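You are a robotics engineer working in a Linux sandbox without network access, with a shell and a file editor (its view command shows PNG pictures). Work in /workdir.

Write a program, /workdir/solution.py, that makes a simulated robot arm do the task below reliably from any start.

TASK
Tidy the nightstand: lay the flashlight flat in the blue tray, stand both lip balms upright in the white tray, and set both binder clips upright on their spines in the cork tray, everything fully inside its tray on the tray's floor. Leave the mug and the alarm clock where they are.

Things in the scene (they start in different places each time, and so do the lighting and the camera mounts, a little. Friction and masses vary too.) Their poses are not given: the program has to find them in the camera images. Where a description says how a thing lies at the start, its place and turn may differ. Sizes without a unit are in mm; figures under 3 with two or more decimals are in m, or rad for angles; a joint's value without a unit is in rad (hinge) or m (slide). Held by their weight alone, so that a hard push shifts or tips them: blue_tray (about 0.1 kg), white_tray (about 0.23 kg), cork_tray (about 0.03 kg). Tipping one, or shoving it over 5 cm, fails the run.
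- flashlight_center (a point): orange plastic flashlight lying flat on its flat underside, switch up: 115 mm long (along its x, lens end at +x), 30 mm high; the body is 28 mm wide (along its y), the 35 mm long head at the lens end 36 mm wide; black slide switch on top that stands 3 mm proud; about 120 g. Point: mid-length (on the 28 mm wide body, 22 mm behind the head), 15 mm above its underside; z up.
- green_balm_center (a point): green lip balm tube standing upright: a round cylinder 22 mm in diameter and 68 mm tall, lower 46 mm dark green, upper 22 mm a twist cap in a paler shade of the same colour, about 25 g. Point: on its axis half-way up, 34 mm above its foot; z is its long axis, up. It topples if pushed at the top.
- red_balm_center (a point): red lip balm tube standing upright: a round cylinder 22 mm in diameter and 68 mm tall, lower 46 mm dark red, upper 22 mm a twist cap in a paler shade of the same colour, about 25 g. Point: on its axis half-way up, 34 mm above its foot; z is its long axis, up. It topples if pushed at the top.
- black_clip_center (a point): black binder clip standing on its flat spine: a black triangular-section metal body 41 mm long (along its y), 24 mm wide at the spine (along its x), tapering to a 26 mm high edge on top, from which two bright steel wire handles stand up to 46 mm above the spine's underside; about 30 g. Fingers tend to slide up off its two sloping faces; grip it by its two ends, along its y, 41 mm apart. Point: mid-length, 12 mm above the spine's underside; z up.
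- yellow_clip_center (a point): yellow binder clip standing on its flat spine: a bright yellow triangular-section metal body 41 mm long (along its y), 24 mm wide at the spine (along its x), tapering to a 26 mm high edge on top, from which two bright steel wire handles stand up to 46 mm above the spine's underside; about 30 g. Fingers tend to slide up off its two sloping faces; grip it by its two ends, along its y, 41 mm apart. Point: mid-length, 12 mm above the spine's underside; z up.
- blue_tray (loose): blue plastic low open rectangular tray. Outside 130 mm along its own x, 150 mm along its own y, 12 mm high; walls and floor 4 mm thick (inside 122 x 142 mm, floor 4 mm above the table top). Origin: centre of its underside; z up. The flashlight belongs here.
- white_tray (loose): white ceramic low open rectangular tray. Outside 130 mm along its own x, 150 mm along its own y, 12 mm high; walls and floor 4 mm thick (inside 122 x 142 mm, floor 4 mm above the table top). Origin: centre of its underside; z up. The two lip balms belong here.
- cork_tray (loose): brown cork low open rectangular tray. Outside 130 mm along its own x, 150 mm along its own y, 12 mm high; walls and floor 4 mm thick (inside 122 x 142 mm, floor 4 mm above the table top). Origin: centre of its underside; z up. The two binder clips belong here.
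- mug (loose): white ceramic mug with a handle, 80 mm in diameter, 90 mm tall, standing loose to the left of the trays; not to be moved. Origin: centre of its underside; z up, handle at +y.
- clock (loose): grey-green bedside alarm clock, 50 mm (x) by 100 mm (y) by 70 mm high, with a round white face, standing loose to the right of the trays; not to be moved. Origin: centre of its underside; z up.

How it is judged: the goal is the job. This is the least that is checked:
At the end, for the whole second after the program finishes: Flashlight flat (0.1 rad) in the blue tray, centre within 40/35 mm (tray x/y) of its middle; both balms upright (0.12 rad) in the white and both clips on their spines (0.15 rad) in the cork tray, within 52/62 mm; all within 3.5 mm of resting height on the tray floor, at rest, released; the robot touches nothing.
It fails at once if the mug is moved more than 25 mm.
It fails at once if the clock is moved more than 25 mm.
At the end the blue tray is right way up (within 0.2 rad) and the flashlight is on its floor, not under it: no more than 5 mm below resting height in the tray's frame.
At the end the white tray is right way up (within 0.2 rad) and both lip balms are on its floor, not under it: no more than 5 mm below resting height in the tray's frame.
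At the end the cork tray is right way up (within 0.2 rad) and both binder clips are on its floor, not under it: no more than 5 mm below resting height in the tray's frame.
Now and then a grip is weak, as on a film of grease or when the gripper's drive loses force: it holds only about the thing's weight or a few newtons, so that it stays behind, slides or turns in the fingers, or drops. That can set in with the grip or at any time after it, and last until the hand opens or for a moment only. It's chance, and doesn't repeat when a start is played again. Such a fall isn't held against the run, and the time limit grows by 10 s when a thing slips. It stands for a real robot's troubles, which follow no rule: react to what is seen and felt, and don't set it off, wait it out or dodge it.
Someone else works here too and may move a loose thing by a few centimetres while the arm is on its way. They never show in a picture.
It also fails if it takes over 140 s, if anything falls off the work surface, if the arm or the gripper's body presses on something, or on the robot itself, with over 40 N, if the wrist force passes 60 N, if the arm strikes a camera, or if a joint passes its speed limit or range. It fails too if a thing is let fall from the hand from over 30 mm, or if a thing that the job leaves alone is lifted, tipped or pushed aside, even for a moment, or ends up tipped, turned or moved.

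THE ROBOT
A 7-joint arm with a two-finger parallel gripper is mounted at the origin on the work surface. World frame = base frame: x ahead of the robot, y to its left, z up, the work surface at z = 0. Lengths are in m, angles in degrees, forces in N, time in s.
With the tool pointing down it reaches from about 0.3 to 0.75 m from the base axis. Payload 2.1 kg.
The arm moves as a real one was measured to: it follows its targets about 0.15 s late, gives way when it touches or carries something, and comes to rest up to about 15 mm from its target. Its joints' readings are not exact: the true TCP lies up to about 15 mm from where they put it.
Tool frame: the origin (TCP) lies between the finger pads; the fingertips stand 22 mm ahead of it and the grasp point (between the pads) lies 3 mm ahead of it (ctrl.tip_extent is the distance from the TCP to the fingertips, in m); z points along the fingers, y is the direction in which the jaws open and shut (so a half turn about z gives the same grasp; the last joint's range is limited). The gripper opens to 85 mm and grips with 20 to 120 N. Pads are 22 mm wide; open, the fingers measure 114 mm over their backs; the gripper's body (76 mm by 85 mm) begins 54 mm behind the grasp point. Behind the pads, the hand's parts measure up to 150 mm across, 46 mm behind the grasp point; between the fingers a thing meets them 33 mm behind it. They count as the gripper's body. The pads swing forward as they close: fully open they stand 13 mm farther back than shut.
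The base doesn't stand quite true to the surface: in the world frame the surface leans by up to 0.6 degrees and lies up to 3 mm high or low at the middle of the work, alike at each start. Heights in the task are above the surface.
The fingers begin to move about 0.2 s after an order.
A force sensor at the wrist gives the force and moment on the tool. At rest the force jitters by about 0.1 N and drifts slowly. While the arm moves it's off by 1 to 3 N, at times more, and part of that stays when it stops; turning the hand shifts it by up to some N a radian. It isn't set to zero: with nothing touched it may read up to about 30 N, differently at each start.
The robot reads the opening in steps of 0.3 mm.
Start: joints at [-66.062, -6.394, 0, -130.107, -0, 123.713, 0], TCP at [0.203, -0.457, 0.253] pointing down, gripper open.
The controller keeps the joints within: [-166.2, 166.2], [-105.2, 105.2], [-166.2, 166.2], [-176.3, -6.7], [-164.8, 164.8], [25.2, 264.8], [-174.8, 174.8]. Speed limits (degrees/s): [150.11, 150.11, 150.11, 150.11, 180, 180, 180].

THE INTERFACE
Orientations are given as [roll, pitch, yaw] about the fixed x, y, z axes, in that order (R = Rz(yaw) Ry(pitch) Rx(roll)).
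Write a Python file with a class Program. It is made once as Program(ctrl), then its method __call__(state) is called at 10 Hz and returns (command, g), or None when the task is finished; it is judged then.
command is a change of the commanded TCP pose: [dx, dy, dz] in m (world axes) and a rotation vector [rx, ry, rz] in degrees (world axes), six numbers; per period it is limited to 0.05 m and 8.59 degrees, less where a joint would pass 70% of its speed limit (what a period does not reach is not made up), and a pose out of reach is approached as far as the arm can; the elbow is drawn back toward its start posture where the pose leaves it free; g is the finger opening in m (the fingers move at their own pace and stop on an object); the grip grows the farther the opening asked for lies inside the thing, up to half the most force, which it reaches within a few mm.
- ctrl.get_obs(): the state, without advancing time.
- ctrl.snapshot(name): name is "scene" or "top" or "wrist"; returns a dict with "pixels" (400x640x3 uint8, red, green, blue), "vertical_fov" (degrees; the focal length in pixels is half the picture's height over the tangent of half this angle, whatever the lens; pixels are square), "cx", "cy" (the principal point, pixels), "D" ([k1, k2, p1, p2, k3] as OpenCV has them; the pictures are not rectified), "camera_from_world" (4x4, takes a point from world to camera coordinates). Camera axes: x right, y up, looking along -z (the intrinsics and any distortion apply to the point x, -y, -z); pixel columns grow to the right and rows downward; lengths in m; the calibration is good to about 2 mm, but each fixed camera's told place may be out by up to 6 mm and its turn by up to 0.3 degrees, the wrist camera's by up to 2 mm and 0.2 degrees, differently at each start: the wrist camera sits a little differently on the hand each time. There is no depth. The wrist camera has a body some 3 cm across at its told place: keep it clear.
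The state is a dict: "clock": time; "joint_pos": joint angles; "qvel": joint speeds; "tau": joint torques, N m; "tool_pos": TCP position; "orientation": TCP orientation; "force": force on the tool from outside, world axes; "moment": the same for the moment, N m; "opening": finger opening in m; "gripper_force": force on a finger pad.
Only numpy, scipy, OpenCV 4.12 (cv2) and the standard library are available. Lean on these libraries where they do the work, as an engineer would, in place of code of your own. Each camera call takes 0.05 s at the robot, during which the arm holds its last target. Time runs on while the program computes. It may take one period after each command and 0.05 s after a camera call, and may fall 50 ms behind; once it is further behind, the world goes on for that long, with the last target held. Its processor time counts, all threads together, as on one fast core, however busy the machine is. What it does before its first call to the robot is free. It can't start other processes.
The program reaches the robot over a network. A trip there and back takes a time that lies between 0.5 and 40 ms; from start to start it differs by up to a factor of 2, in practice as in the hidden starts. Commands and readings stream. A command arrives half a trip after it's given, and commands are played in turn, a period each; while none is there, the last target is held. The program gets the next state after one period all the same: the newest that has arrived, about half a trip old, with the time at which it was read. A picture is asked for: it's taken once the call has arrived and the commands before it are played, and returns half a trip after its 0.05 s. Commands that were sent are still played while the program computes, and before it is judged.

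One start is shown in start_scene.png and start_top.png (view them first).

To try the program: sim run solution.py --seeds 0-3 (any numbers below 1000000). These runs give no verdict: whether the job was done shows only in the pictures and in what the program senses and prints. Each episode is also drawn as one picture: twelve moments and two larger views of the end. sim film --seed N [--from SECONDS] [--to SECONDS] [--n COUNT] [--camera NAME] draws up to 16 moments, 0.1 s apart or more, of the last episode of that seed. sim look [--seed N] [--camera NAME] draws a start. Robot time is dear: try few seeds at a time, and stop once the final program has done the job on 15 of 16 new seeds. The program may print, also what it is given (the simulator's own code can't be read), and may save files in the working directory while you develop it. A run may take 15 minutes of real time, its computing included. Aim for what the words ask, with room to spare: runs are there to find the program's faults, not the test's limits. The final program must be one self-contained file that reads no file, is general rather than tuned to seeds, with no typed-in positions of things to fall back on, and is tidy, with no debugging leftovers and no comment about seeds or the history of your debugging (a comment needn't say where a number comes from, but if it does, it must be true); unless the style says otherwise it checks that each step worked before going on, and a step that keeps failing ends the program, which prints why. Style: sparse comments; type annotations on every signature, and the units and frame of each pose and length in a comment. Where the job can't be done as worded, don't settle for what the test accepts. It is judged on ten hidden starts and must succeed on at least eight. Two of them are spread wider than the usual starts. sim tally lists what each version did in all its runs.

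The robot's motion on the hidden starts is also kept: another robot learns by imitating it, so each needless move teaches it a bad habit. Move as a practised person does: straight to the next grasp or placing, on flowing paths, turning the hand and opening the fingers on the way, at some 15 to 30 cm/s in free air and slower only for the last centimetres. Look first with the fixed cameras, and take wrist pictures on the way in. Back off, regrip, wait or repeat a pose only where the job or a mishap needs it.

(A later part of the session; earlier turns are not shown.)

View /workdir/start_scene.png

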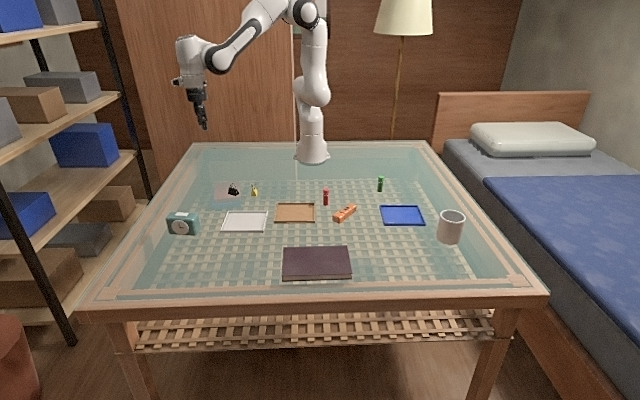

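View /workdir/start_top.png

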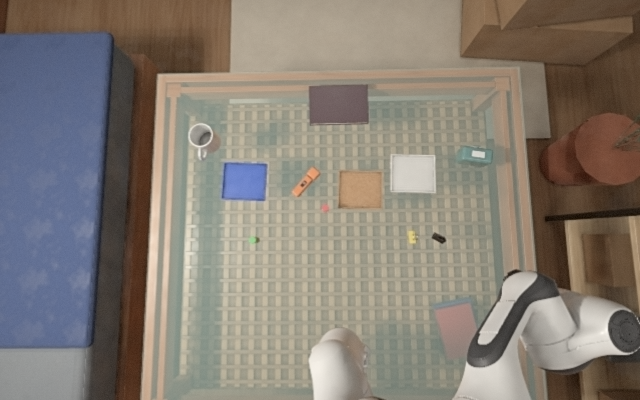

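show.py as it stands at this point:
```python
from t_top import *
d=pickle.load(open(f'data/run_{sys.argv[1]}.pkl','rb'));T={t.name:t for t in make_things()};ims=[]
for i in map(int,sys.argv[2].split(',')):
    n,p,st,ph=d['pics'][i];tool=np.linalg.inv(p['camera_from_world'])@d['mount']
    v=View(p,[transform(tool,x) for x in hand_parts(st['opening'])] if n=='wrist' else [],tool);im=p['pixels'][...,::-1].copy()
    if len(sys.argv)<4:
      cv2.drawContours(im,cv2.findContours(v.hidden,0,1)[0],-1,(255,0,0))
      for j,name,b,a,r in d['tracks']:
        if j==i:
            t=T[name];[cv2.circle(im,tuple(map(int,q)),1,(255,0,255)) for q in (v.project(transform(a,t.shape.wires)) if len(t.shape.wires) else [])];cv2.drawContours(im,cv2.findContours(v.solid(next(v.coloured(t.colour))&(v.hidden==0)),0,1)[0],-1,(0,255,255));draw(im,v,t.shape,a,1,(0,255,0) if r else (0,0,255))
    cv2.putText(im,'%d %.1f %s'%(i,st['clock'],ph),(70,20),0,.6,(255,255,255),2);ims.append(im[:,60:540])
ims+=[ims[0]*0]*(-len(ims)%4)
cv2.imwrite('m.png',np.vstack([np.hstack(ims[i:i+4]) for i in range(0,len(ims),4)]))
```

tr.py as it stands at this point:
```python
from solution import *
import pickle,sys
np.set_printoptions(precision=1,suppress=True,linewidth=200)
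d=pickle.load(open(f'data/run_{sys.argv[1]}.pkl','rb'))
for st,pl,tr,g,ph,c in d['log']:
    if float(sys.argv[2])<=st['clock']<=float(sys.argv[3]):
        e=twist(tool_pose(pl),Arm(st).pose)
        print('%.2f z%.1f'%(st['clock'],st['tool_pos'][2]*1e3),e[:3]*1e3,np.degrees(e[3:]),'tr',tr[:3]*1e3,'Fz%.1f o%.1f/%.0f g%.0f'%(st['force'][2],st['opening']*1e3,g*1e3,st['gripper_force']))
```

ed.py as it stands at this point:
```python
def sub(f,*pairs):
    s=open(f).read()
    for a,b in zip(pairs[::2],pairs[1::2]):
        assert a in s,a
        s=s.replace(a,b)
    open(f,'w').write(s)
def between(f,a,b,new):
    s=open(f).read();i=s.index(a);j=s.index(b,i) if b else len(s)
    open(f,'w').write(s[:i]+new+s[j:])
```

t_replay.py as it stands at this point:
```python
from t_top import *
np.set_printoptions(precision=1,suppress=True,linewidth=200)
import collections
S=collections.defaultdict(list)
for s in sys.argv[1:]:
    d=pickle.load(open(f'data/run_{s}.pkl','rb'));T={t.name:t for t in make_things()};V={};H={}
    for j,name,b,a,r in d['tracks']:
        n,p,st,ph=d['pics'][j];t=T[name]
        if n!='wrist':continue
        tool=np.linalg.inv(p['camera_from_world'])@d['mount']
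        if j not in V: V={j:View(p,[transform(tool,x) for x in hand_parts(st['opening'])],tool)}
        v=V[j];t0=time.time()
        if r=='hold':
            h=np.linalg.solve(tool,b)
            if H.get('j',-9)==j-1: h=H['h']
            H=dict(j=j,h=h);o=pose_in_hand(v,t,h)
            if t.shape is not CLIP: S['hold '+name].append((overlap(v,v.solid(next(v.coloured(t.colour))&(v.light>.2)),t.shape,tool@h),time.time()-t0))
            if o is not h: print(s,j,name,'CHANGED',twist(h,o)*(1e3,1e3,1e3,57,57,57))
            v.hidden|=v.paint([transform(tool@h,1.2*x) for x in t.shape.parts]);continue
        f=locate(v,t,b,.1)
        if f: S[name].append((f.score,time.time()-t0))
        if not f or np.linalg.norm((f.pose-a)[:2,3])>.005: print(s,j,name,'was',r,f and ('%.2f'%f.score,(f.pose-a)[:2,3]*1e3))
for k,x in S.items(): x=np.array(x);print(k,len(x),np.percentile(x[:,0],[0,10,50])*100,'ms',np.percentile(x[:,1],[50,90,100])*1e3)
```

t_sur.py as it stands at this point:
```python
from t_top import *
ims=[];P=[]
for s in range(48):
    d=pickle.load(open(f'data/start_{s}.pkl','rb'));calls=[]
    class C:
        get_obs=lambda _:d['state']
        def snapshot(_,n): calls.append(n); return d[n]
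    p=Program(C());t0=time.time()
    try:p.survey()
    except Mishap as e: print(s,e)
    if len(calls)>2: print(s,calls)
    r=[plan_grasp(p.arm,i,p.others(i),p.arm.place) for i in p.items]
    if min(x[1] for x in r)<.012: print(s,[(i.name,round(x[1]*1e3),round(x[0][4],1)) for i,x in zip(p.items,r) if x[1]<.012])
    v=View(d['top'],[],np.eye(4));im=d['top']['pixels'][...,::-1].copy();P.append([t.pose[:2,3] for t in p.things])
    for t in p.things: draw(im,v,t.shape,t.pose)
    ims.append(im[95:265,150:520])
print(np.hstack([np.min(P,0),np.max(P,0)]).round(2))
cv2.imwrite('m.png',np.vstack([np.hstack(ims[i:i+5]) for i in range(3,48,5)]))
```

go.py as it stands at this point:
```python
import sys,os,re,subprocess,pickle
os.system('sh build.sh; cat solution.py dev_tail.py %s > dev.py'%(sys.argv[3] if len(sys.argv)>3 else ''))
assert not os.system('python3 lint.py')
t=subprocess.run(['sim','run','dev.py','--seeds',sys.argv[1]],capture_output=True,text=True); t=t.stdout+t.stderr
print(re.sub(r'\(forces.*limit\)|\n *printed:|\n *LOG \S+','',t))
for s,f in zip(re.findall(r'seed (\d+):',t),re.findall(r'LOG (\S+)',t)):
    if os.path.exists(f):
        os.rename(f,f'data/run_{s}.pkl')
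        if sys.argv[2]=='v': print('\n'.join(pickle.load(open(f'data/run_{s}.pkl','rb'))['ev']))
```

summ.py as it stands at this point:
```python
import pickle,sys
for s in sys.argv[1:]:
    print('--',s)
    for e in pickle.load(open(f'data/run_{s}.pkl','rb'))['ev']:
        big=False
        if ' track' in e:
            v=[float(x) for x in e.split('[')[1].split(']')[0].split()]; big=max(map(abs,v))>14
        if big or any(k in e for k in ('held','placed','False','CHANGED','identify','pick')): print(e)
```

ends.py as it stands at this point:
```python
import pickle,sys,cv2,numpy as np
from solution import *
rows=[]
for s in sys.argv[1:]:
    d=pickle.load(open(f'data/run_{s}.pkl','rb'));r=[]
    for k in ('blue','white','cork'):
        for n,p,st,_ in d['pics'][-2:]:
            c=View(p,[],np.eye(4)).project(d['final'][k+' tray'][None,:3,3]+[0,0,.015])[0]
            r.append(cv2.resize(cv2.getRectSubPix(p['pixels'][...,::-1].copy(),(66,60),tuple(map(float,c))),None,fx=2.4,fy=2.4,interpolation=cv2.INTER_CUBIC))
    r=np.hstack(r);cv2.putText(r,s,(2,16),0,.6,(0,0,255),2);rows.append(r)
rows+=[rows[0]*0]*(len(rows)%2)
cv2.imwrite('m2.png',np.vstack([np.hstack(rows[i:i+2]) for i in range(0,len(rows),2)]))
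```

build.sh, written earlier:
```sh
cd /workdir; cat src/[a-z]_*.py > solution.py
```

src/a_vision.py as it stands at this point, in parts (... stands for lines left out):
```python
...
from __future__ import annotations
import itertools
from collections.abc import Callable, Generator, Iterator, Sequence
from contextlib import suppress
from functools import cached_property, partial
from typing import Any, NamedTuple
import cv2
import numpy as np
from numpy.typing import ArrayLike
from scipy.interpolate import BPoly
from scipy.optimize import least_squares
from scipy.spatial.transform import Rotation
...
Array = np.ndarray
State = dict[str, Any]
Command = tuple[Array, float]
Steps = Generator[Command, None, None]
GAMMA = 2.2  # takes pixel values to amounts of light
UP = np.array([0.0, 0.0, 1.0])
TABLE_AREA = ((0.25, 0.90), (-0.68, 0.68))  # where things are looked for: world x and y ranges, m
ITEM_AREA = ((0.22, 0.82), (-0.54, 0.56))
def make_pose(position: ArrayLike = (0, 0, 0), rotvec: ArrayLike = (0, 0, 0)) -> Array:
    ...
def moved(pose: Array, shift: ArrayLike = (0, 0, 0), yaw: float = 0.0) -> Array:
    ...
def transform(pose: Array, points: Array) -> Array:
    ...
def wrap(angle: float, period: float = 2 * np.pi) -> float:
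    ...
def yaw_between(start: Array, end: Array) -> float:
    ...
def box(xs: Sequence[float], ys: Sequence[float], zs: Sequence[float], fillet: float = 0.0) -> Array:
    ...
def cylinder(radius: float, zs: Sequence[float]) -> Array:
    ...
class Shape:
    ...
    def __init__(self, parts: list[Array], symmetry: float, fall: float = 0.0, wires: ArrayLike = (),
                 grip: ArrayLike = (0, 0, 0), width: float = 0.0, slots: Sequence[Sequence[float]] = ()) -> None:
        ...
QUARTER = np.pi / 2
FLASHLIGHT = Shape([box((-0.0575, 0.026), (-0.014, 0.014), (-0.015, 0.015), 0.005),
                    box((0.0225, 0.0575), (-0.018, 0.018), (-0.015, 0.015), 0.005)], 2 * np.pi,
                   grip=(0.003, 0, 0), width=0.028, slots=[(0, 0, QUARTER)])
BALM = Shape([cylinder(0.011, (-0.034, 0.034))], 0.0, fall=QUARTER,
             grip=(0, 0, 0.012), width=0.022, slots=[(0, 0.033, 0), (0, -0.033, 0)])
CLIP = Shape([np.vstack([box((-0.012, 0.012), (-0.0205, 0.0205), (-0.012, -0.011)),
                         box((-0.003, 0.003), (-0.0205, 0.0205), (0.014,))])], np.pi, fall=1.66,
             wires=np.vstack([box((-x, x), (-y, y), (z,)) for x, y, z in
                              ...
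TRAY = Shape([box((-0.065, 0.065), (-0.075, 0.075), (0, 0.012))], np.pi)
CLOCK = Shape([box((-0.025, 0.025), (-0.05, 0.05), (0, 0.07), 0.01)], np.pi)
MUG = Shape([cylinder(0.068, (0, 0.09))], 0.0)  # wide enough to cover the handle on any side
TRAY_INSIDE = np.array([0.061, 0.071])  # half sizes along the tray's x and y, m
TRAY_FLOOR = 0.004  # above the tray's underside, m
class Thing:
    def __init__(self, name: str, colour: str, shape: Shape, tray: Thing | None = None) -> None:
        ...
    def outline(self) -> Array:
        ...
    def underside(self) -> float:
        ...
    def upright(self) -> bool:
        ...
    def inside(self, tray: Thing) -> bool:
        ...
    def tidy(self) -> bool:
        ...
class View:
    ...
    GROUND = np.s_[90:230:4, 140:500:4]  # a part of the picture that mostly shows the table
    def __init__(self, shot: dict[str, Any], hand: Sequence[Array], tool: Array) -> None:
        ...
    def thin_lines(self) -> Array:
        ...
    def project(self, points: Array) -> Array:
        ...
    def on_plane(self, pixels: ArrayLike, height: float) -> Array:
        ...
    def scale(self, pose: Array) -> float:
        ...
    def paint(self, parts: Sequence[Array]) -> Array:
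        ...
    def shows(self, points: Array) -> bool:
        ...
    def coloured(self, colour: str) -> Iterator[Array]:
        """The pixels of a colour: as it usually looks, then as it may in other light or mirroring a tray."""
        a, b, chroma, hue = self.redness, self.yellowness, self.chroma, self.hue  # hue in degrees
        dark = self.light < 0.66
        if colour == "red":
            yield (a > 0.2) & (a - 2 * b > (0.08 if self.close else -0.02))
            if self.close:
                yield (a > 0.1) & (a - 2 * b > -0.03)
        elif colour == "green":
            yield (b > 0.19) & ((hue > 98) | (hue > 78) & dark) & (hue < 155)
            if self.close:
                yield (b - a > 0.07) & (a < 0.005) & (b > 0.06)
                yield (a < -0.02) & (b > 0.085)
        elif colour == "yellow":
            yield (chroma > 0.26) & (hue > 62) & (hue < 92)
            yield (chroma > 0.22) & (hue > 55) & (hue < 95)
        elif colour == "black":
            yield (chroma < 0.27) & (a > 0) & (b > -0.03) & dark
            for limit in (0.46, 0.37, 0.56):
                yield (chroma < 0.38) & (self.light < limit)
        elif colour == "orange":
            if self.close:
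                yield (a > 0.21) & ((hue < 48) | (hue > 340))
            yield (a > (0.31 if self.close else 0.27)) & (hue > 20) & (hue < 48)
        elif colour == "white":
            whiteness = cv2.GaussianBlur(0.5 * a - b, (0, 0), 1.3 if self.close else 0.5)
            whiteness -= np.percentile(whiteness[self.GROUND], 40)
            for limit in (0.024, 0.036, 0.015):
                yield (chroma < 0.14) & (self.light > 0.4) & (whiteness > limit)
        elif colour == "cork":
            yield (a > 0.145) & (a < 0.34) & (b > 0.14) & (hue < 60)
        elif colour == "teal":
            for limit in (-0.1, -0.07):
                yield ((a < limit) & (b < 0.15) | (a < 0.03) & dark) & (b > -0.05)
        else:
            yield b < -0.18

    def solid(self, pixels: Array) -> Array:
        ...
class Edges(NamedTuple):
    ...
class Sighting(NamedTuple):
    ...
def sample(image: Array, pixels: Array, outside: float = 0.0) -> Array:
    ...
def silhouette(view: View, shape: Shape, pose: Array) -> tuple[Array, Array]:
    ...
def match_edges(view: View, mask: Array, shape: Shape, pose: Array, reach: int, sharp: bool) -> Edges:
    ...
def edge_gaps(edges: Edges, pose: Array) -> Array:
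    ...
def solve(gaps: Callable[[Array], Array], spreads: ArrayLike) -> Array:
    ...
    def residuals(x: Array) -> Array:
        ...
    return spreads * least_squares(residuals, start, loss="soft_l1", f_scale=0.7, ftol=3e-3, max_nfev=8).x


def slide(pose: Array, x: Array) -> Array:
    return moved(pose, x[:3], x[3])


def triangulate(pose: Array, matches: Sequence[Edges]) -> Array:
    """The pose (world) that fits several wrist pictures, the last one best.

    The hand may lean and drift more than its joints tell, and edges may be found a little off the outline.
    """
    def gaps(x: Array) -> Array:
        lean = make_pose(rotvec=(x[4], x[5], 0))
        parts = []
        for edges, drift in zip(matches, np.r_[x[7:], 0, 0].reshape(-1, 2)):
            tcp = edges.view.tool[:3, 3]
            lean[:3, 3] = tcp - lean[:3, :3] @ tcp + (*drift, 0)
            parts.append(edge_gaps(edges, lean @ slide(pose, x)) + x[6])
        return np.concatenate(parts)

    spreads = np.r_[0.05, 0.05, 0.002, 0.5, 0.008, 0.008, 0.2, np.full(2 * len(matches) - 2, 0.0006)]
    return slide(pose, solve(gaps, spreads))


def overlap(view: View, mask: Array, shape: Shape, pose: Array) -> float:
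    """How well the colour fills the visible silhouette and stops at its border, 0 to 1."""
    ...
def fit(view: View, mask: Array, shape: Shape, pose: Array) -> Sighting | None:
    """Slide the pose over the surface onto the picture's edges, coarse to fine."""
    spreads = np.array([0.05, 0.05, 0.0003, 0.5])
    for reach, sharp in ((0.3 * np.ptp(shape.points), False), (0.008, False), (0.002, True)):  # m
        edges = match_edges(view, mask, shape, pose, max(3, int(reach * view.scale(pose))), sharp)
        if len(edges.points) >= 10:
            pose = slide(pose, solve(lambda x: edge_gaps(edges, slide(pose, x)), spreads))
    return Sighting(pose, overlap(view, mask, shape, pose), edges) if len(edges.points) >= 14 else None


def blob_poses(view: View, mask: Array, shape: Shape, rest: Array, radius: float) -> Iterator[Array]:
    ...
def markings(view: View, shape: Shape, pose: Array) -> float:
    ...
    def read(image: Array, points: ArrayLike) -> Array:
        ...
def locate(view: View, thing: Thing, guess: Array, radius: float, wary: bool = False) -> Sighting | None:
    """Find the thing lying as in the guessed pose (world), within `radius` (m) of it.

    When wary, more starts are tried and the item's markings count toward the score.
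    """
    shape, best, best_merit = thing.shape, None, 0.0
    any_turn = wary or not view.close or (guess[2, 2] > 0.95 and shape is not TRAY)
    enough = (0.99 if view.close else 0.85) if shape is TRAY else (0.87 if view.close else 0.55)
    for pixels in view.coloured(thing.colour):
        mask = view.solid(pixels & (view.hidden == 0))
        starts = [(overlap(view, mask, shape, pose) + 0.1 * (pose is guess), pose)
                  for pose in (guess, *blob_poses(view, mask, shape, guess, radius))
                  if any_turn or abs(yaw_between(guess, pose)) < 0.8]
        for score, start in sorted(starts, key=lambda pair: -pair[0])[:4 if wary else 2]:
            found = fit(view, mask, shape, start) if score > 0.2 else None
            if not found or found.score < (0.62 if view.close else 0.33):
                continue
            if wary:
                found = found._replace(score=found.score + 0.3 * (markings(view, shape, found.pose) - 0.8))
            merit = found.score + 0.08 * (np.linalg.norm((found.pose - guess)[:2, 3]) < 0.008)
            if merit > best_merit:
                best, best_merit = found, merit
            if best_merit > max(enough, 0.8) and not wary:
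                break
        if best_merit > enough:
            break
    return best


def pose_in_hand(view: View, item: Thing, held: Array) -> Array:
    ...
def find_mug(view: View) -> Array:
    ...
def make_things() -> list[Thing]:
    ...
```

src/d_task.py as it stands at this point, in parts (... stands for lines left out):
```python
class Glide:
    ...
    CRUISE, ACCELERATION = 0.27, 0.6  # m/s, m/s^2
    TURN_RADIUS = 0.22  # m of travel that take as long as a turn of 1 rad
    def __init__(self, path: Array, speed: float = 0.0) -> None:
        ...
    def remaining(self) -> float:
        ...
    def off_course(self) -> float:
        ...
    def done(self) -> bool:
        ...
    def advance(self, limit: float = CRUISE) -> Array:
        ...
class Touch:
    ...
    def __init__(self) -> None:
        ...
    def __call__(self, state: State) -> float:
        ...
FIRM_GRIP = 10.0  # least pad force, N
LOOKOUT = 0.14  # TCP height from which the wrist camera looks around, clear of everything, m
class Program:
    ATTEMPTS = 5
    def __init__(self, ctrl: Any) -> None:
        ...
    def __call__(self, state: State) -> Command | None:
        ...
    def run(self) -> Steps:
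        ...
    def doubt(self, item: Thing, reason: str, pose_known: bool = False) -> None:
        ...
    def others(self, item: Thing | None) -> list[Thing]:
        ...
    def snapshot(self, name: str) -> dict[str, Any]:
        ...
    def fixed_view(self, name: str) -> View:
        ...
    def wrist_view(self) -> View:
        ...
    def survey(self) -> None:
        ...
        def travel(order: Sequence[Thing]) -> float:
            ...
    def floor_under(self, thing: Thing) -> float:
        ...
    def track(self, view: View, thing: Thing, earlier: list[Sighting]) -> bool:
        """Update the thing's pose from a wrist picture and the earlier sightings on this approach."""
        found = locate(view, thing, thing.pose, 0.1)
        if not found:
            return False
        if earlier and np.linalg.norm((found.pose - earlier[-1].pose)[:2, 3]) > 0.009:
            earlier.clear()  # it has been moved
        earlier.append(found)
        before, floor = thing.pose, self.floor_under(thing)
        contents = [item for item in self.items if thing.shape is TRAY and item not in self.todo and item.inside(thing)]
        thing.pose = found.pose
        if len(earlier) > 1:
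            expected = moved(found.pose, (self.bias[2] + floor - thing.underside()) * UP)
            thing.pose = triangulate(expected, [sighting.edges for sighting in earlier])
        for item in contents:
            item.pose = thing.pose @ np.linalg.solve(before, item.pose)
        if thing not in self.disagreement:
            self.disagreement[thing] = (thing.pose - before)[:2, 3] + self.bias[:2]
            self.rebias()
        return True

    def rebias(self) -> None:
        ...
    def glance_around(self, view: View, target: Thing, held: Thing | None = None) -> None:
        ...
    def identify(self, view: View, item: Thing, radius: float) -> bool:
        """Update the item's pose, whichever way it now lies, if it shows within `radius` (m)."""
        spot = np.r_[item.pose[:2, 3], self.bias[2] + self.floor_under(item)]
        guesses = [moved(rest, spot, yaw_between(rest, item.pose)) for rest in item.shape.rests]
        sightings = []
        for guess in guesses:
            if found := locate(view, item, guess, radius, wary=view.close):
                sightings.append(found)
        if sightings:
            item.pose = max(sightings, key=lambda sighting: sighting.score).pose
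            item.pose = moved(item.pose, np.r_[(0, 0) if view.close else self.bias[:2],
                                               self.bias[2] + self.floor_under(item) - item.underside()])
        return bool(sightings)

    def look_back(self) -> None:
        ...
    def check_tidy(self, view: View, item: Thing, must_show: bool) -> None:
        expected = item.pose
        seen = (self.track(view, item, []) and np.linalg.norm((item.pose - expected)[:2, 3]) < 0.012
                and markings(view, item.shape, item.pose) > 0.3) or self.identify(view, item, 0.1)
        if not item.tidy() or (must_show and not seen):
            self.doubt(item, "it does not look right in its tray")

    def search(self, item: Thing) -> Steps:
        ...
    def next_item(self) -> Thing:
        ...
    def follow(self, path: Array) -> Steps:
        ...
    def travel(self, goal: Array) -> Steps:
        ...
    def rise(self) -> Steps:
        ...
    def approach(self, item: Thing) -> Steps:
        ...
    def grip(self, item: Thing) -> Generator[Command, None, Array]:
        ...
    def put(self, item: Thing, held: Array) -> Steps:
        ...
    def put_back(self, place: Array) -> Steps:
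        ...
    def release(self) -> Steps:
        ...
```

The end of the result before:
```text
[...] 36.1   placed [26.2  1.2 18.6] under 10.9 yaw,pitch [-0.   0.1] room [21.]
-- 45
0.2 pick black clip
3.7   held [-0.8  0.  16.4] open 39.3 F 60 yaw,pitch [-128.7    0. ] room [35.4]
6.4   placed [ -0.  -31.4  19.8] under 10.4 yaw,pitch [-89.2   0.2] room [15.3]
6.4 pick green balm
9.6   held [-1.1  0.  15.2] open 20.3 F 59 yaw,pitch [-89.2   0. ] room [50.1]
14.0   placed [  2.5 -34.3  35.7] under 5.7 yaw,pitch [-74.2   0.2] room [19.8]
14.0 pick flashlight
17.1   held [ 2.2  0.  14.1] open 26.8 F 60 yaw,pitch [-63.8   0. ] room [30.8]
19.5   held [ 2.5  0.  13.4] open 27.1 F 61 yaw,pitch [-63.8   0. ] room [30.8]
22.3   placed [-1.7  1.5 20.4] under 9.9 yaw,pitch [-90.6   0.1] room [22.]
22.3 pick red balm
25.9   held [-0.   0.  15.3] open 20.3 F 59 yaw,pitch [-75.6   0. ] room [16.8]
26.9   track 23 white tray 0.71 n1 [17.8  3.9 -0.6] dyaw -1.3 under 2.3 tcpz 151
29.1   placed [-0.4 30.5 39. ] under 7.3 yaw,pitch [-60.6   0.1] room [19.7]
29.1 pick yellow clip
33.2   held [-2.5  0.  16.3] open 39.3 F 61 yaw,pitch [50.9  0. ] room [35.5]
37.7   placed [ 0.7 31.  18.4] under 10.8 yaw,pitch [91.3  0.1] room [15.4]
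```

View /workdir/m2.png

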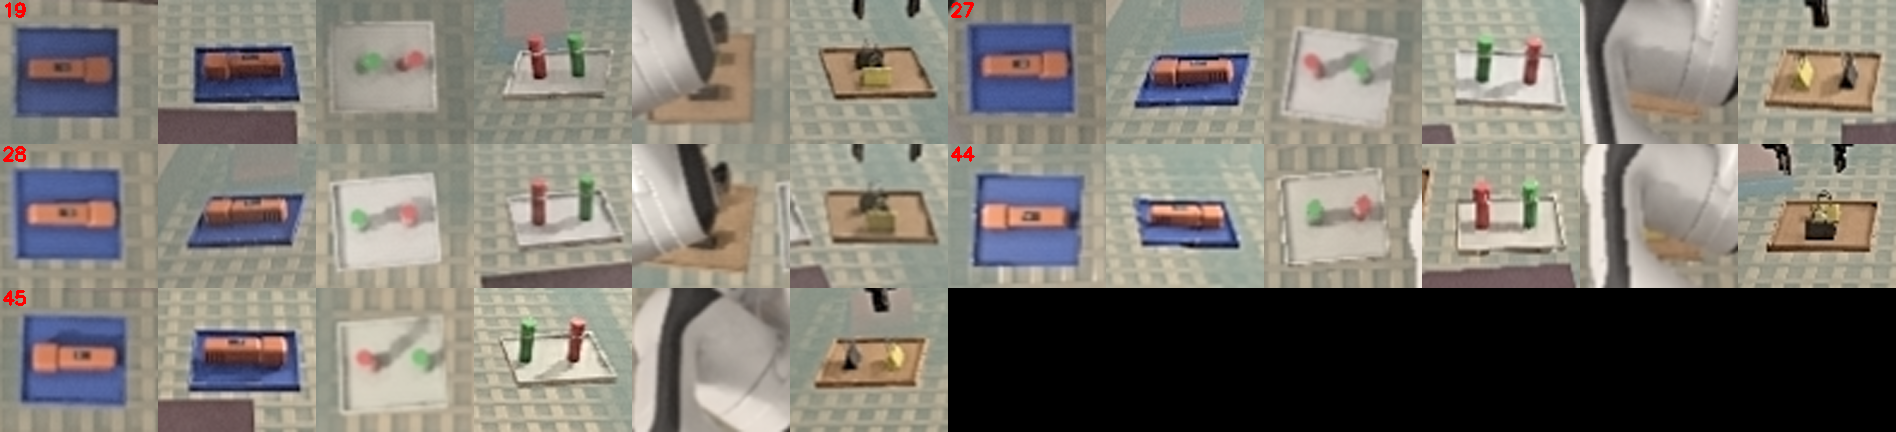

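```bash
cd /workdir; python3 show.py 19 13,17,16,23,24,25,33,18; cp m.png a.png; python3 show.py 45 23,24,25,26;cp m.png b.png; python3 show.py 27 26,27,28,29; python3 -c "
import cv2,numpy as np,pickle
cv2.imwrite('m.png',np.vstack([cv2.imread(x+'.png') for x in 'abm']))
print('\n'.join(e for e in pickle.load(open('data/run_19.pkl','rb'))['ev'] if 27<float(e.split()[0])<36))"; python3 tr.py 19 32.9 34.4;python3 tr.py 19 12.2 14.4; python3 tr.py 45 17 19.5 | cut -d']' -f1,4
```

View /workdir/m.png

```text
27.6   placed [ 0.3  0.3 20. ] under 7.1 yaw,pitch [90.2 17.3] room [21.6]
27.6 pick red balm
28.3   track 19 flashlight 0.73 n1 [ 0.6  6.2 -0. ] dyaw 0.4 under 7.1 tcpz 74
28.8   track 20 red balm 0.80 n1 [-5.2 -2.2  0. ] dyaw 84.0 under 2.6 tcpz 142
28.9   track 20 yellow clip 0.87 n1 [ 2.5 -4.7 -0.4] dyaw -1.9 under 2.2 tcpz 142
29.2   track 21 red balm 0.91 n2 [3.7 0.5 5.1] dyaw 2.9 under 7.7 tcpz 126
29.7   track 22 red balm 0.89 n3 [0.3 0.8 3.9] dyaw -10.2 under 11.6 tcpz 94
30.8   held [ 0.1  0.  15.2] open 20.3 F 59 yaw,pitch [90.2  0. ] room [22.2]
30.8 put red balm
32.7   hold 23 
32.7   track 23 white tray 0.93 n1 [ 1.1 -3.9  0.2] dyaw -0.5 under 2.8 tcpz 175
33.1   hold 24 
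33.1   track 24 white tray 0.99 n2 [-3.   7.1  2.2] dyaw 0.1 under 4.9 tcpz 134
34.3   placed [  2.2 -33.6  49.1] under 20.1 yaw,pitch [60.2 -0.1] room [25.3]
34.3 pick yellow clip
35.0   track 25 red balm 0.92 n1 [0.3 1.  0. ] dyaw -17.3 under 20.1 tcpz 106
35.9   track 26 yellow clip 0.87 n1 [ 0.6  3.7 -0.4] dyaw -0.2 under 2.2 tcpz 150
33.07 z109.8 [-7.   0.2 12.6] [ 0.4  1.3 -0. ] tr [ 2.   1.4 -0.4] Fz3.8 o20.3/14 g59
33.17 z100.7 [-4.1 -3.  10. ] [ 0.4  1.3 -0. ] tr [3.3 0.8 0.1] Fz4.9 o20.3/14 g59
33.27 z95.7 [-1.2 -3.  12.6] [0.4 1.  0.1] tr [3.4 0.1 0.4] Fz3.6 o20.3/14 g59
33.37 z94.4 [ 1.5 -1.6 17.5] [0.3 0.7 0.3] tr [2.9 0.1 1. ] Fz5.2 o20.3/14 g59
33.47 z92.2 [ 3.2 -0.6 20.2] [0.4 0.4 0.3] tr [2.  0.2 0.7] Fz5.8 o20.3/14 g59
33.57 z86.1 [ 2.8 -0.4 18. ] [0.4 0.3 0.3] tr [1.5 0.1 0.3] Fz4.5 o20.3/14 g59
33.67 z78.5 [ 1.7 -0.6 13.6] [0.4 0.2 0.2] tr [1.5 0.1 0.3] Fz5.5 o20.3/14 g59
33.77 z72.0 [ 1.2 -0.6  9.7] [0.4 0.1 0.2] tr [1.5 0.1 0.3] Fz4.3 o20.3/14 g59
33.87 z69.3 [ 1.7 -0.7  7.2] [ 0.4 -0.1  0.1] tr [1.5 0.1 0.3] Fz7.3 o20.3/14 g59
33.97 z69.2 [ 2.1 -0.7  0.5] [ 0.4 -0.3  0.1] tr [1.5 0.1 0.3] Fz9.8 o20.3/48 g59
34.07 z69.1 [ 2.3 -0.7  0.4] [ 0.5 -0.4  0.1] tr [1.5 0.1 0.3] Fz11.1 o20.3/48 g59
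34.17 z69.2 [ 2.3 -0.8  0.5] [ 0.6 -0.4  0. ] tr [1.5 0.1 0.3] Fz9.9 o20.3/48 g59
34.27 z68.8 [ 2.2 -0.3 -5.9] [ 0.7 -0.4  0. ] tr [0.6 0.2 0. ] Fz5.2 o28.5/48 g0
34.37 z68.4 [  2.5   0.9 -18.3] [ 0.8 -0.5  0.1] tr [ 0.  -0.2  0.2] Fz5.4 o43.4/48 g0
12.21 z31.4 [2.6 0.3 1.3] [-0.2 -0.3  0.1] tr [ 2.5  0.2 -1.9] Fz5.0 o39.3/33 g60
12.31 z31.0 [ 2.4  0.1 -5.1] [-0.3 -0.2  0.2] tr [ 2.5  0.2 -1.9] Fz5.2 o39.3/33 g60
12.41 z30.8 [  2.4  -0.1 -17.3] [-0.3 -0.2  0.2] tr [ 1.5  0.2 -2.2] Fz5.4 o40.0/33 g30
12.51 z30.7 [ 2.3 -0.1 -8.4] [-0.4 -0.2  0.2] tr [ 1.5  0.2 -2.2] Fz4.7 o41.0/33 g3
12.61 z31.6 [2.9 0.  1.5] [-0.3 -0.3 -0.1] tr [ 1.5  0.2 -2.2] Fz3.7 o41.0/33 g3
12.71 z35.1 [4.9 0.4 5. ] [-0.1 -0.6 -0.3] tr [ 1.5  0.2 -2.2] Fz5.9 o41.0/33 g3
12.81 z35.0 [4.8 0.4 4.9] [-0.1 -0.6 -0.3] tr [ 1.5  0.2 -2.2] Fz5.3 o41.0/33 g3
12.91 z32.2 [3.  0.  2.1] [-0.3 -0.3 -0.2] tr [ 1.5  0.2 -2.2] Fz4.6 o41.0/33 g3
13.01 z29.8 [ 1.6 -0.3 -0.3] [-0.5 -0.1 -0.1] tr [ 1.5  0.2 -2.2] Fz5.2 o41.0/67 g3
13.11 z29.5 [ 1.5 -0.5 -0.6] [-0.5 -0.1 -0.1] tr [ 1.5  0.2 -2.2] Fz5.4 o41.0/67 g3
13.21 z29.4 [ 1.6 -0.6 -0.7] [-0.6 -0.1 -0.1] tr [ 1.5  0.2 -2.2] Fz5.6 o41.0/67 g3
13.31 z29.4 [ 1.7 -0.7 -0.7] [-0.6 -0.1 -0.2] tr [ 1.5  0.2 -2.2] Fz5.4 o49.2/33 g0
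13.41 z29.3 [ 1.7 -0.7 -0.8] [-0.6 -0.1 -0.3] tr [ 0.9  0.5 -1.9] Fz5.6 o63.7/33 g0
13.51 z29.3 [ 1.7 -0.7 -0.8] [-0.6 -0.1 -0.3] tr [ 0.5  0.7 -1.7] Fz5.3 o67.1/33 g0
13.61 z29.2 [ 1.6 -0.4 -0.9] [-0.6 -0.1 -0.5] tr [ 0.3  0.7 -1.5] Fz4.9 o58.6/33 g0
13.71 z29.2 [ 1.4  0.1 -0.9] [-0.5 -0.1 -0.8] tr [ 0.3  0.7 -1.5] Fz5.2 o43.7/33 g0
13.81 z30.4 [2.2 0.4 0.3] [-0.3 -0.2 -1. ] tr [ 0.3  0.7 -1.5] Fz5.2 o39.3/33 g60
13.91 z30.3 [ 2.1  0.5 -5.8] [-0.3 -0.2 -1. ] tr [ 0.3  0.7 -1.5] Fz5.1 o39.3/33 g60
14.01 z30.2 [  2.    0.5 -17.9] [-0.2 -0.1 -1. ] tr [-0.5  0.5 -1.6] Fz5.2 o40.0/33 g30
14.11 z30.2 [ 2.   0.7 -8.9] [-0.2 -0.1 -1. ] tr [-0.5  0.5 -1.6] Fz5.1 o40.7/33 g5
14.21 z31.3 [2.6 1.  1.2] [ 0.1 -0.2 -0.6] tr [-0.5  0.5 -1.6] Fz4.3 o40.7/33 g5
14.31 z35.3 [4.7 1.4 5.2] [ 0.3 -0.5 -0.2] tr [-0.5  0.5 -1.6] Fz5.8 o40.7/33 g5
17.06 z31.9 [ 2.5  0.4 -5.5] Fz-2.6 o26.8/20 g60
17.16 z31.9 [  2.5   0.4 -17.5] Fz-4.0 o27.5/20 g29
17.26 z31.7 [ 2.5  0.4 -8.6] Fz-3.7 o27.8/20 g6
17.36 z32.5 [3.  0.4 1.2] Fz-4.6 o27.8/20 g6
17.46 z36.1 [4.6 0.6 4.7] Fz-3.1 o27.8/20 g5
17.56 z36.5 [4.8 0.7 5.2] Fz-2.2 o27.8/20 g5
17.66 z34.4 [3.7 0.6 3.1] Fz-2.8 o27.8/20 g5
17.76 z32.3 [2.7 0.5 0.5] Fz-3.0 o27.8/54 g6
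17.86 z31.8 [2.4 0.4 0. ] Fz-3.1 o27.8/54 g6
17.96 z31.8 [2.4 0.4 0. ] Fz-3.0 o27.8/54 g6
18.06 z31.8 [2.4 0.3 0. ] Fz-2.9 o34.9/54 g0
18.16 z31.8 [2.5 0.1 0. ] Fz-2.9 o49.8/54 g0
18.26 z31.8 [2.5 0.  0. ] Fz-3.1 o53.9/54 g0
18.36 z31.8 [2.5 0.1 0. ] Fz-3.1 o53.9/54 g0
18.46 z31.8 [2.5 0.1 0. ] Fz-3.0 o53.9/54 g0
18.56 z31.8 [2.4 0.2 0. ] Fz-2.9 o53.9/54 g0
18.66 z31.8 [2.4 0.2 0. ] Fz-3.0 o53.9/54 g0
18.76 z31.8 [ 2.4  0.2 -0. ] Fz-3.1 o53.9/54 g0
18.86 z31.7 [ 2.2  0.1 -0.2] Fz-3.0 o53.9/20 g0
18.96 z31.4 [ 1.8  0.1 -0.4] Fz-3.4 o53.9/20 g0
19.06 z31.2 [ 1.4  0.  -0.7] Fz-2.9 o53.9/20 g0
19.16 z31.0 [ 1.2 -0.  -0.9] Fz-3.1 o46.8/20 g0
19.26 z30.9 [ 1.  -0.  -0.9] Fz-3.1 o31.9/20 g0
19.36 z31.7 [ 1.4  0.  -0.1] Fz-4.4 o27.1/20 g61
19.46 z31.2 [ 0.7 -0.1 -6.7] Fz-1.0 o27.1/20 g61
```

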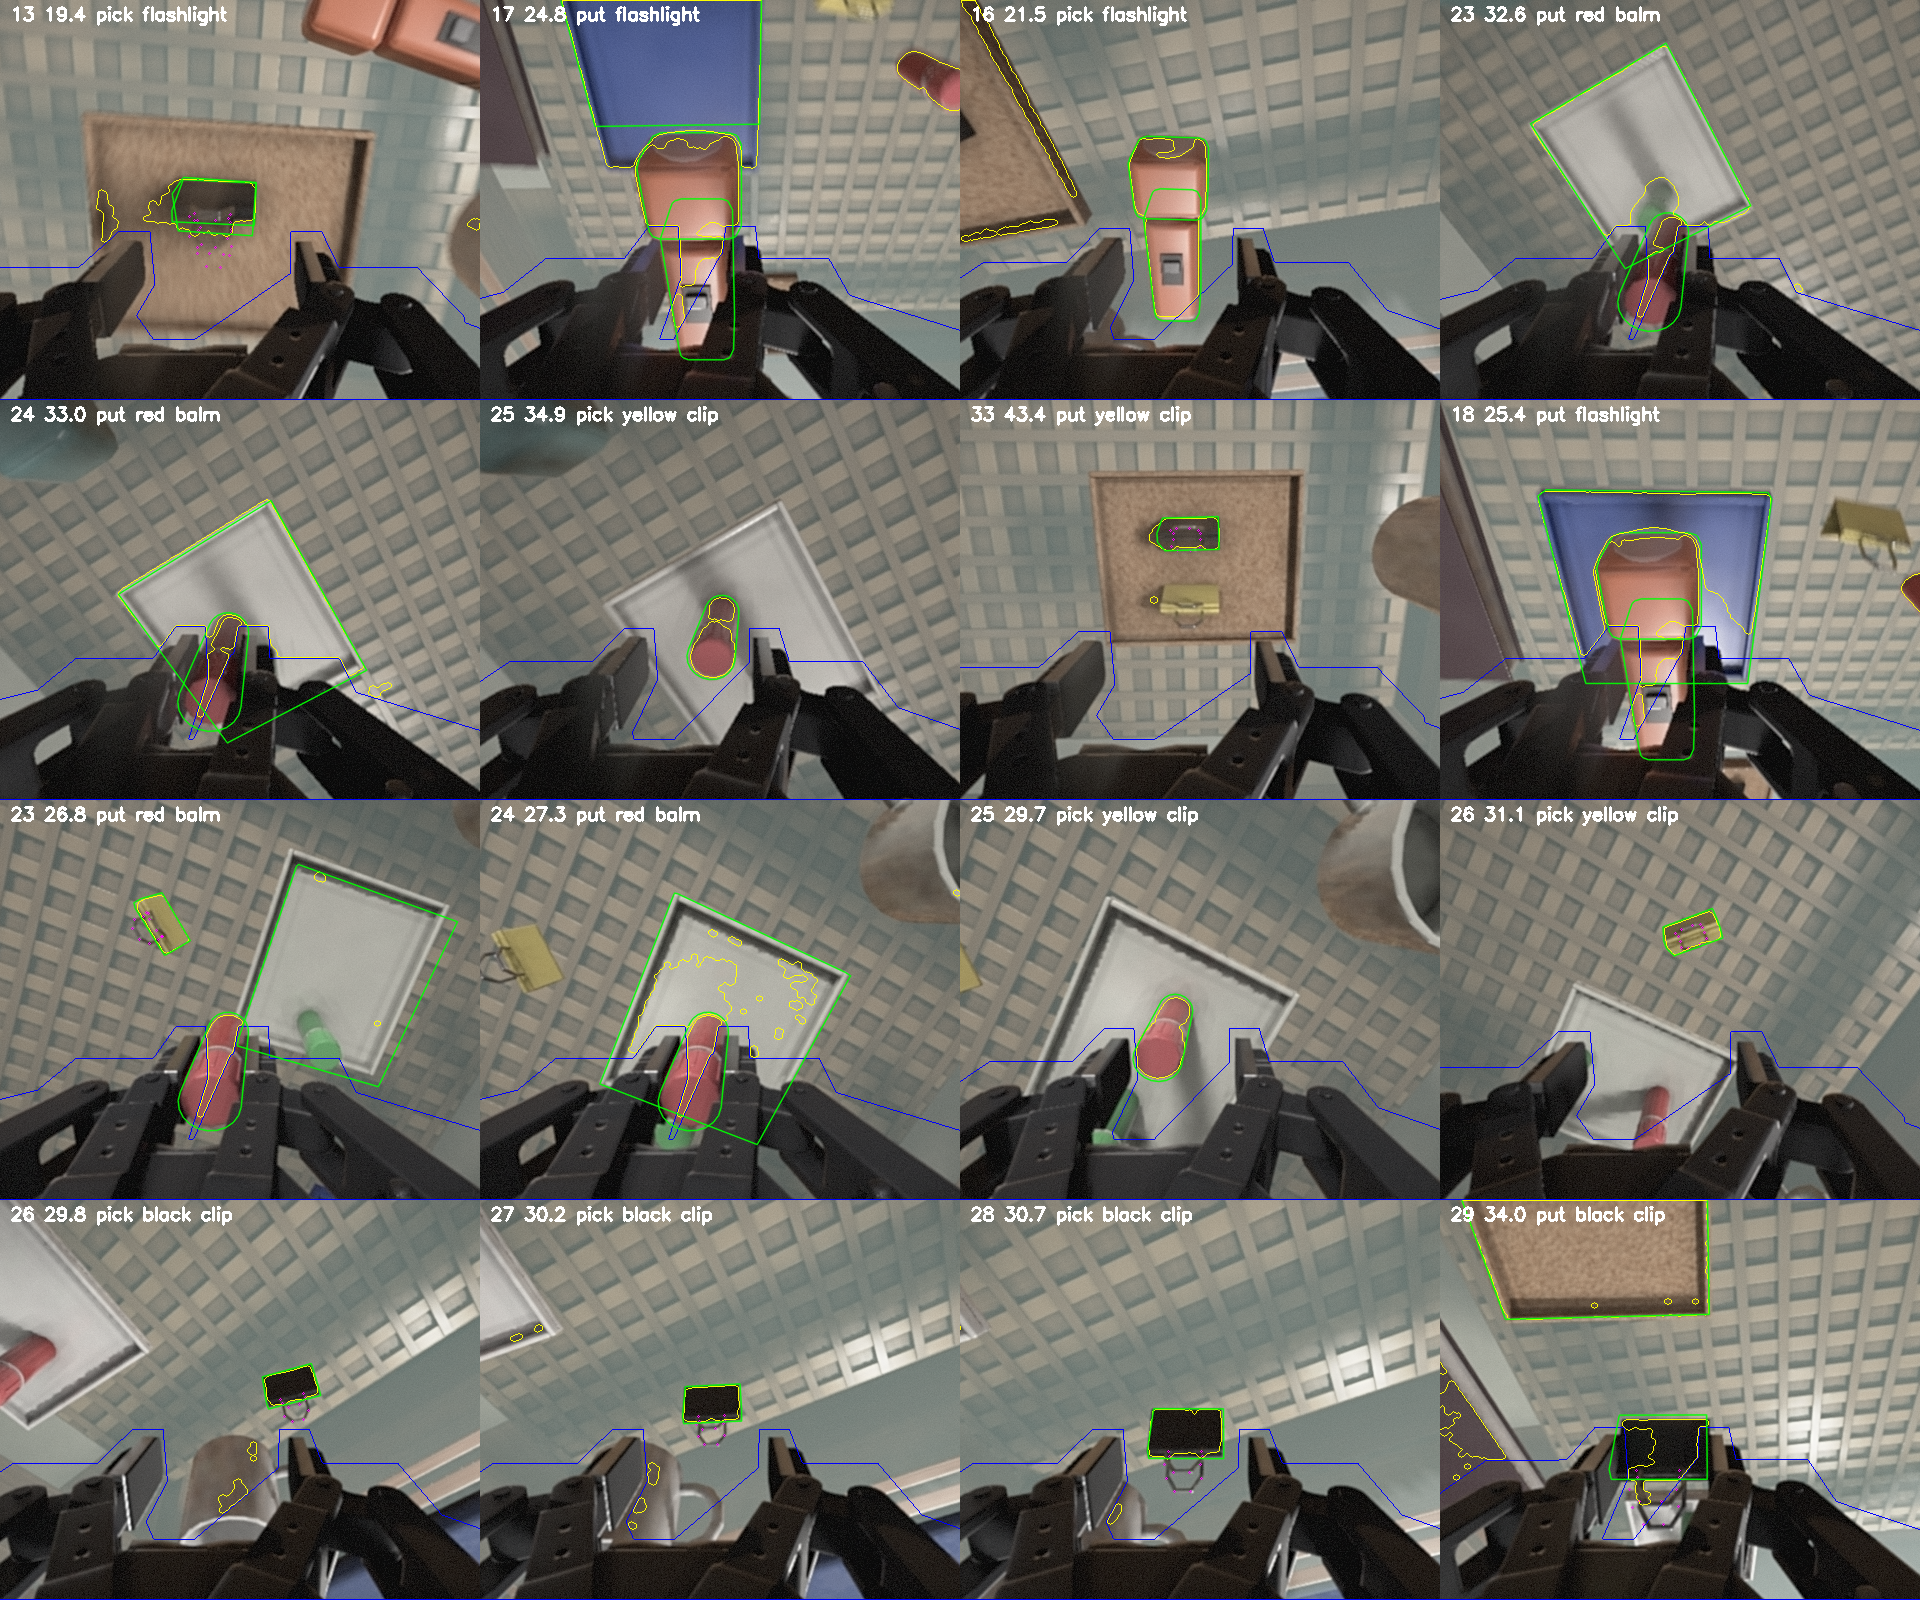

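```bash
cd /workdir; python3 - <<'E'
from ed import *
sub('src/a_vision.py','spreads = np.array([0.05, 0.05, 0.0003, 0.5])','spreads = np.array([0.008, 0.008, 0.0012 if shape is TRAY else 0.0003, 0.5] if view.close else\n                       [0.05, 0.05, 0.0003, 0.5])',
'(0.024, 0.036, 0.015)','(0.022, 0.012, 0.035, 0.008)','def triangulate(pose: Array, matches: Sequence[Edges])','def triangulate(pose: Array, matches: Sequence[Edges], height_spread: float)','np.r_[0.05, 0.05, 0.002, 0.5,','np.r_[0.008, 0.008, height_spread, 0.5,',
'''    enough = (0.99 if view.close else 0.85) if shape is TRAY else (0.87 if view.close else 0.55)
''','''    if shape is TRAY:
        least, enough = (0.73, 0.99) if view.close else (0.45, 0.85)
    else:
        least, enough = (0.62, 0.87) if view.close else (0.33, 0.55)
''','found.score < (0.62 if view.close else 0.33)','found.score < least')
sub('src/d_task.py','for sighting in earlier])','for sighting in earlier],\n                                     0.0011 if self.surface else 0.003)','markings(view, item.shape, item.pose) > 0.3) or self.identify(view, item, 0.1)','(item.shape is CLIP or markings(view, item.shape, item.pose) > 0.3)  # motion blurs a clip\'s wires\n                ) or self.identify(view, item, 0.1)',
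'key=lambda sighting: sighting.score)','key=lambda sighting: sighting.score + 0.04 * sighting.pose[2, 2])')
E
sh build.sh; python3 t_replay.py 2 3 7 9 19 27 28 44 45; python3 t_sur.py | grep -v np.float
cat > drop.py <<'E'
_B2=Program
class Program(_B2):
    "test rig: feels for the table under the fingertips, and drops things in mid-carry"
    did=(); n=0; felt=()
    def __call__(s,st):
        c=super().__call__(st)
        if c and s.n>0: s.n-=1; return c[0],c[1]+.012
        return c
    def grip(s,i):
        if i.shape is not BALM and i not in s.felt:
            s.felt+=(i,);a=s.arm;p=a.place.copy();t=Touch()
            while t(a.state)<3 and a.place[2]>p[2]-.025: yield a.command(a.place-[0,0,.0015,0,0],touching=True)
            print('GAP',i.name,'%.1f'%((p[2]-a.pose[2,3])*1e3))
            for _ in range(3): yield a.command(p,touching=True)
        return (yield from super().grip(i))
    def put(s,i,h):
        k=99 if i in s.did else 2+(s.id+3*len(s.did))%7; s.did+=(i,)
        for j,c in enumerate(super().put(i,h)):
            if j==k: s.n=2
            yield c
E
python3 go.py 12-13 q drop.py; python3 summ.py 12 13; python3 ends.py 12 13
```

View /workdir/m2.png

```text
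2 11 white tray was False None
2 16 flashlight was True ('0.87', array([31.7,  7.6]))
2 22 blue tray was False None
3 6 white tray was True ('0.99', array([-0.5,  9.3]))
3 29 white tray was True ('0.86', array([-2.1,  7.1]))
7 5 cork tray was False None
7 17 white tray was True ('0.96', array([10.8, -8.2]))
7 18 white tray was True ('0.99', array([-8.8, 13.8]))
7 23 white tray was False ('0.93', array([-3.6, 13.3]))
7 24 white tray was False ('0.89', array([-6.4, 13.5]))
7 25 white tray was True ('0.90', array([-18.3,   1.4]))
9 17 blue tray was True None
19 17 blue tray was True ('0.97', array([-0.6, 36.8]))
19 29 cork tray was True ('0.97', array([1. , 9.7]))
44 6 white tray was True ('0.94', array([-1.7, -4.8]))
44 17 blue tray was False None
45 12 white tray was True ('0.93', array([ 7.3, 10.4]))
45 23 white tray was True ('0.86', array([-10.1,   8.1]))
yellow clip 45 [79.1 82.6 88.7] ms [14.1 29.3 51. ]
flashlight 44 [68.5 86.7 95.5] ms [17.1 20.8 63.7]
cork tray 35 [78.5 85.2 95.5] ms [14.9 27.8 32.4]
green balm 40 [77.2 83.2 86.4] ms [16.5 57.1 99.1]
hold green balm 18 [83.  87.  90.6] ms [2.6 2.8 2.8]
white tray 36 [85.7 89.7 97.6] ms [ 16.8 105.2 183.2]
hold flashlight 18 [82.6 86.5 91.5] ms [2.9 3.  3.1]
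blue tray 16 [83.7 90.5 96.5] ms [14.1 29.7 30.4]
red balm 42 [79.4 81.9 87.7] ms [17.4 50.4 53.9]
hold red balm 19 [83.7 86.4 90.3] ms [2.9 3.1 4.9]
black clip 50 [70.6 75.1 85.7] ms [ 14.4  94.6 108.1]
[[ 0.51 -0.34  0.7   0.35]
 [ 0.48 -0.35  0.71  0.36]
 [ 0.49 -0.36  0.69  0.37]
 [ 0.55 -0.58  0.75 -0.41]
 [ 0.56  0.4   0.71  0.52]
 [ 0.34 -0.42  0.57  0.41]
 [ 0.36 -0.39  0.56  0.43]
 [ 0.36 -0.43  0.56  0.39]
 [ 0.32 -0.43  0.57  0.4 ]
 [ 0.33 -0.36  0.55  0.36]]
seed 12: stopped at 44.63 s: the program stopped with an error, or used up its computing time (44.63 s, 8.87 s of it while the program computed)
  peaks : {'wrist_N': 10.47, 'joint_speed': 0.51}
    Traceback (most recent call last):
      File "/workdir/dev.py", line 1224, in __call__
        c=super().__call__(st)
      File "/workdir/dev.py", line 1193, in __call__
        if c is None or (st['clock']>60 and len(s.log)%100==0): s.dump()
                                                                ~~~~~~^^
      File "/workdir/dev.py", line 1186, in dump
        def dump(s): _pk.dump(dict(log=s.log,pics=s.pics,ev=s.ev,tracks=s.tracks,mount=s.camera_from_tool,final={t.name:t.pose for t in s.things}),open('/workdir/data/tmp_%d.pkl'%s.id,'wb'))
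                     ~~~~~~~~^^^^^^^^^^^^^^^^^^^^^^^^^^^^^^^^^^^^^^^^^^^^^^^^^^^^^^^^^^^^^^^^^^^^^^^^^^^^^^^^^^^^^^^^^^^^^^^^^^^^^^^^^^^^^^^^^^^^^^^^^^^^^^^^^^^^^^^^^^^^^^^^^^^^^^^^^^^^^^^^^
    OSError: [Errno 27] File too large
    GAP flashlight 7.1
    flashlight: it slipped out of the fingers (try 1 of 5).
    GAP yellow clip 11.8
    yellow clip: it slipped out of the fingers (try 1 of 5).
    yellow clip: it cannot be found (try 2 of 5).
    yellow clip: it cannot be found (try 3 of 5).
    yellow clip: it cannot be found (try 4 of 5).
    yellow clip: it cannot be found (try 5 of 5).
    Stopping: the yellow clip could not be put away.
seed 13: ran (40.34 s, 1.46 s of it while the program computed)
  peaks : {'wrist_N': 7.63, 'joint_speed': 0.36}; upsets: ['flashlight was moved 32 mm at 4.9 s']
    red balm: it slipped out of the fingers (try 1 of 5).
    GAP flashlight 8.9
    flashlight: it slipped out of the fingers (try 1 of 5).
    flashlight: the fingers did not close on it squarely (try 2 of 5).
    flashlight: the fingers did not close on it squarely (try 3 of 5).
    flashlight: the fingers did not close on it squarely (try 4 of 5).
    flashlight: the fingers did not close on it squarely (try 5 of 5).
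    Stopping: the flashlight could not be put away.
seed 12 drawn, picture: /workdir/pics/film_75_12.png
seed 13 drawn, picture: /workdir/pics/film_75_13.png
2 run

-- 12
Traceback (most recent call last):
  File "/workdir/summ.py", line 4, in <module>
    for e in pickle.load(open(f'data/run_{s}.pkl','rb'))['ev']:
             ~~~~~~~~~~~^^^^^^^^^^^^^^^^^^^^^^^^^^^^^^^^
_pickle.UnpicklingError: pickle data was truncated
Traceback (most recent call last):
  File "/workdir/ends.py", line 5, in <module>
    d=pickle.load(open(f'data/run_{s}.pkl','rb'));r=[]
_pickle.UnpicklingError: pickle data was truncated
```

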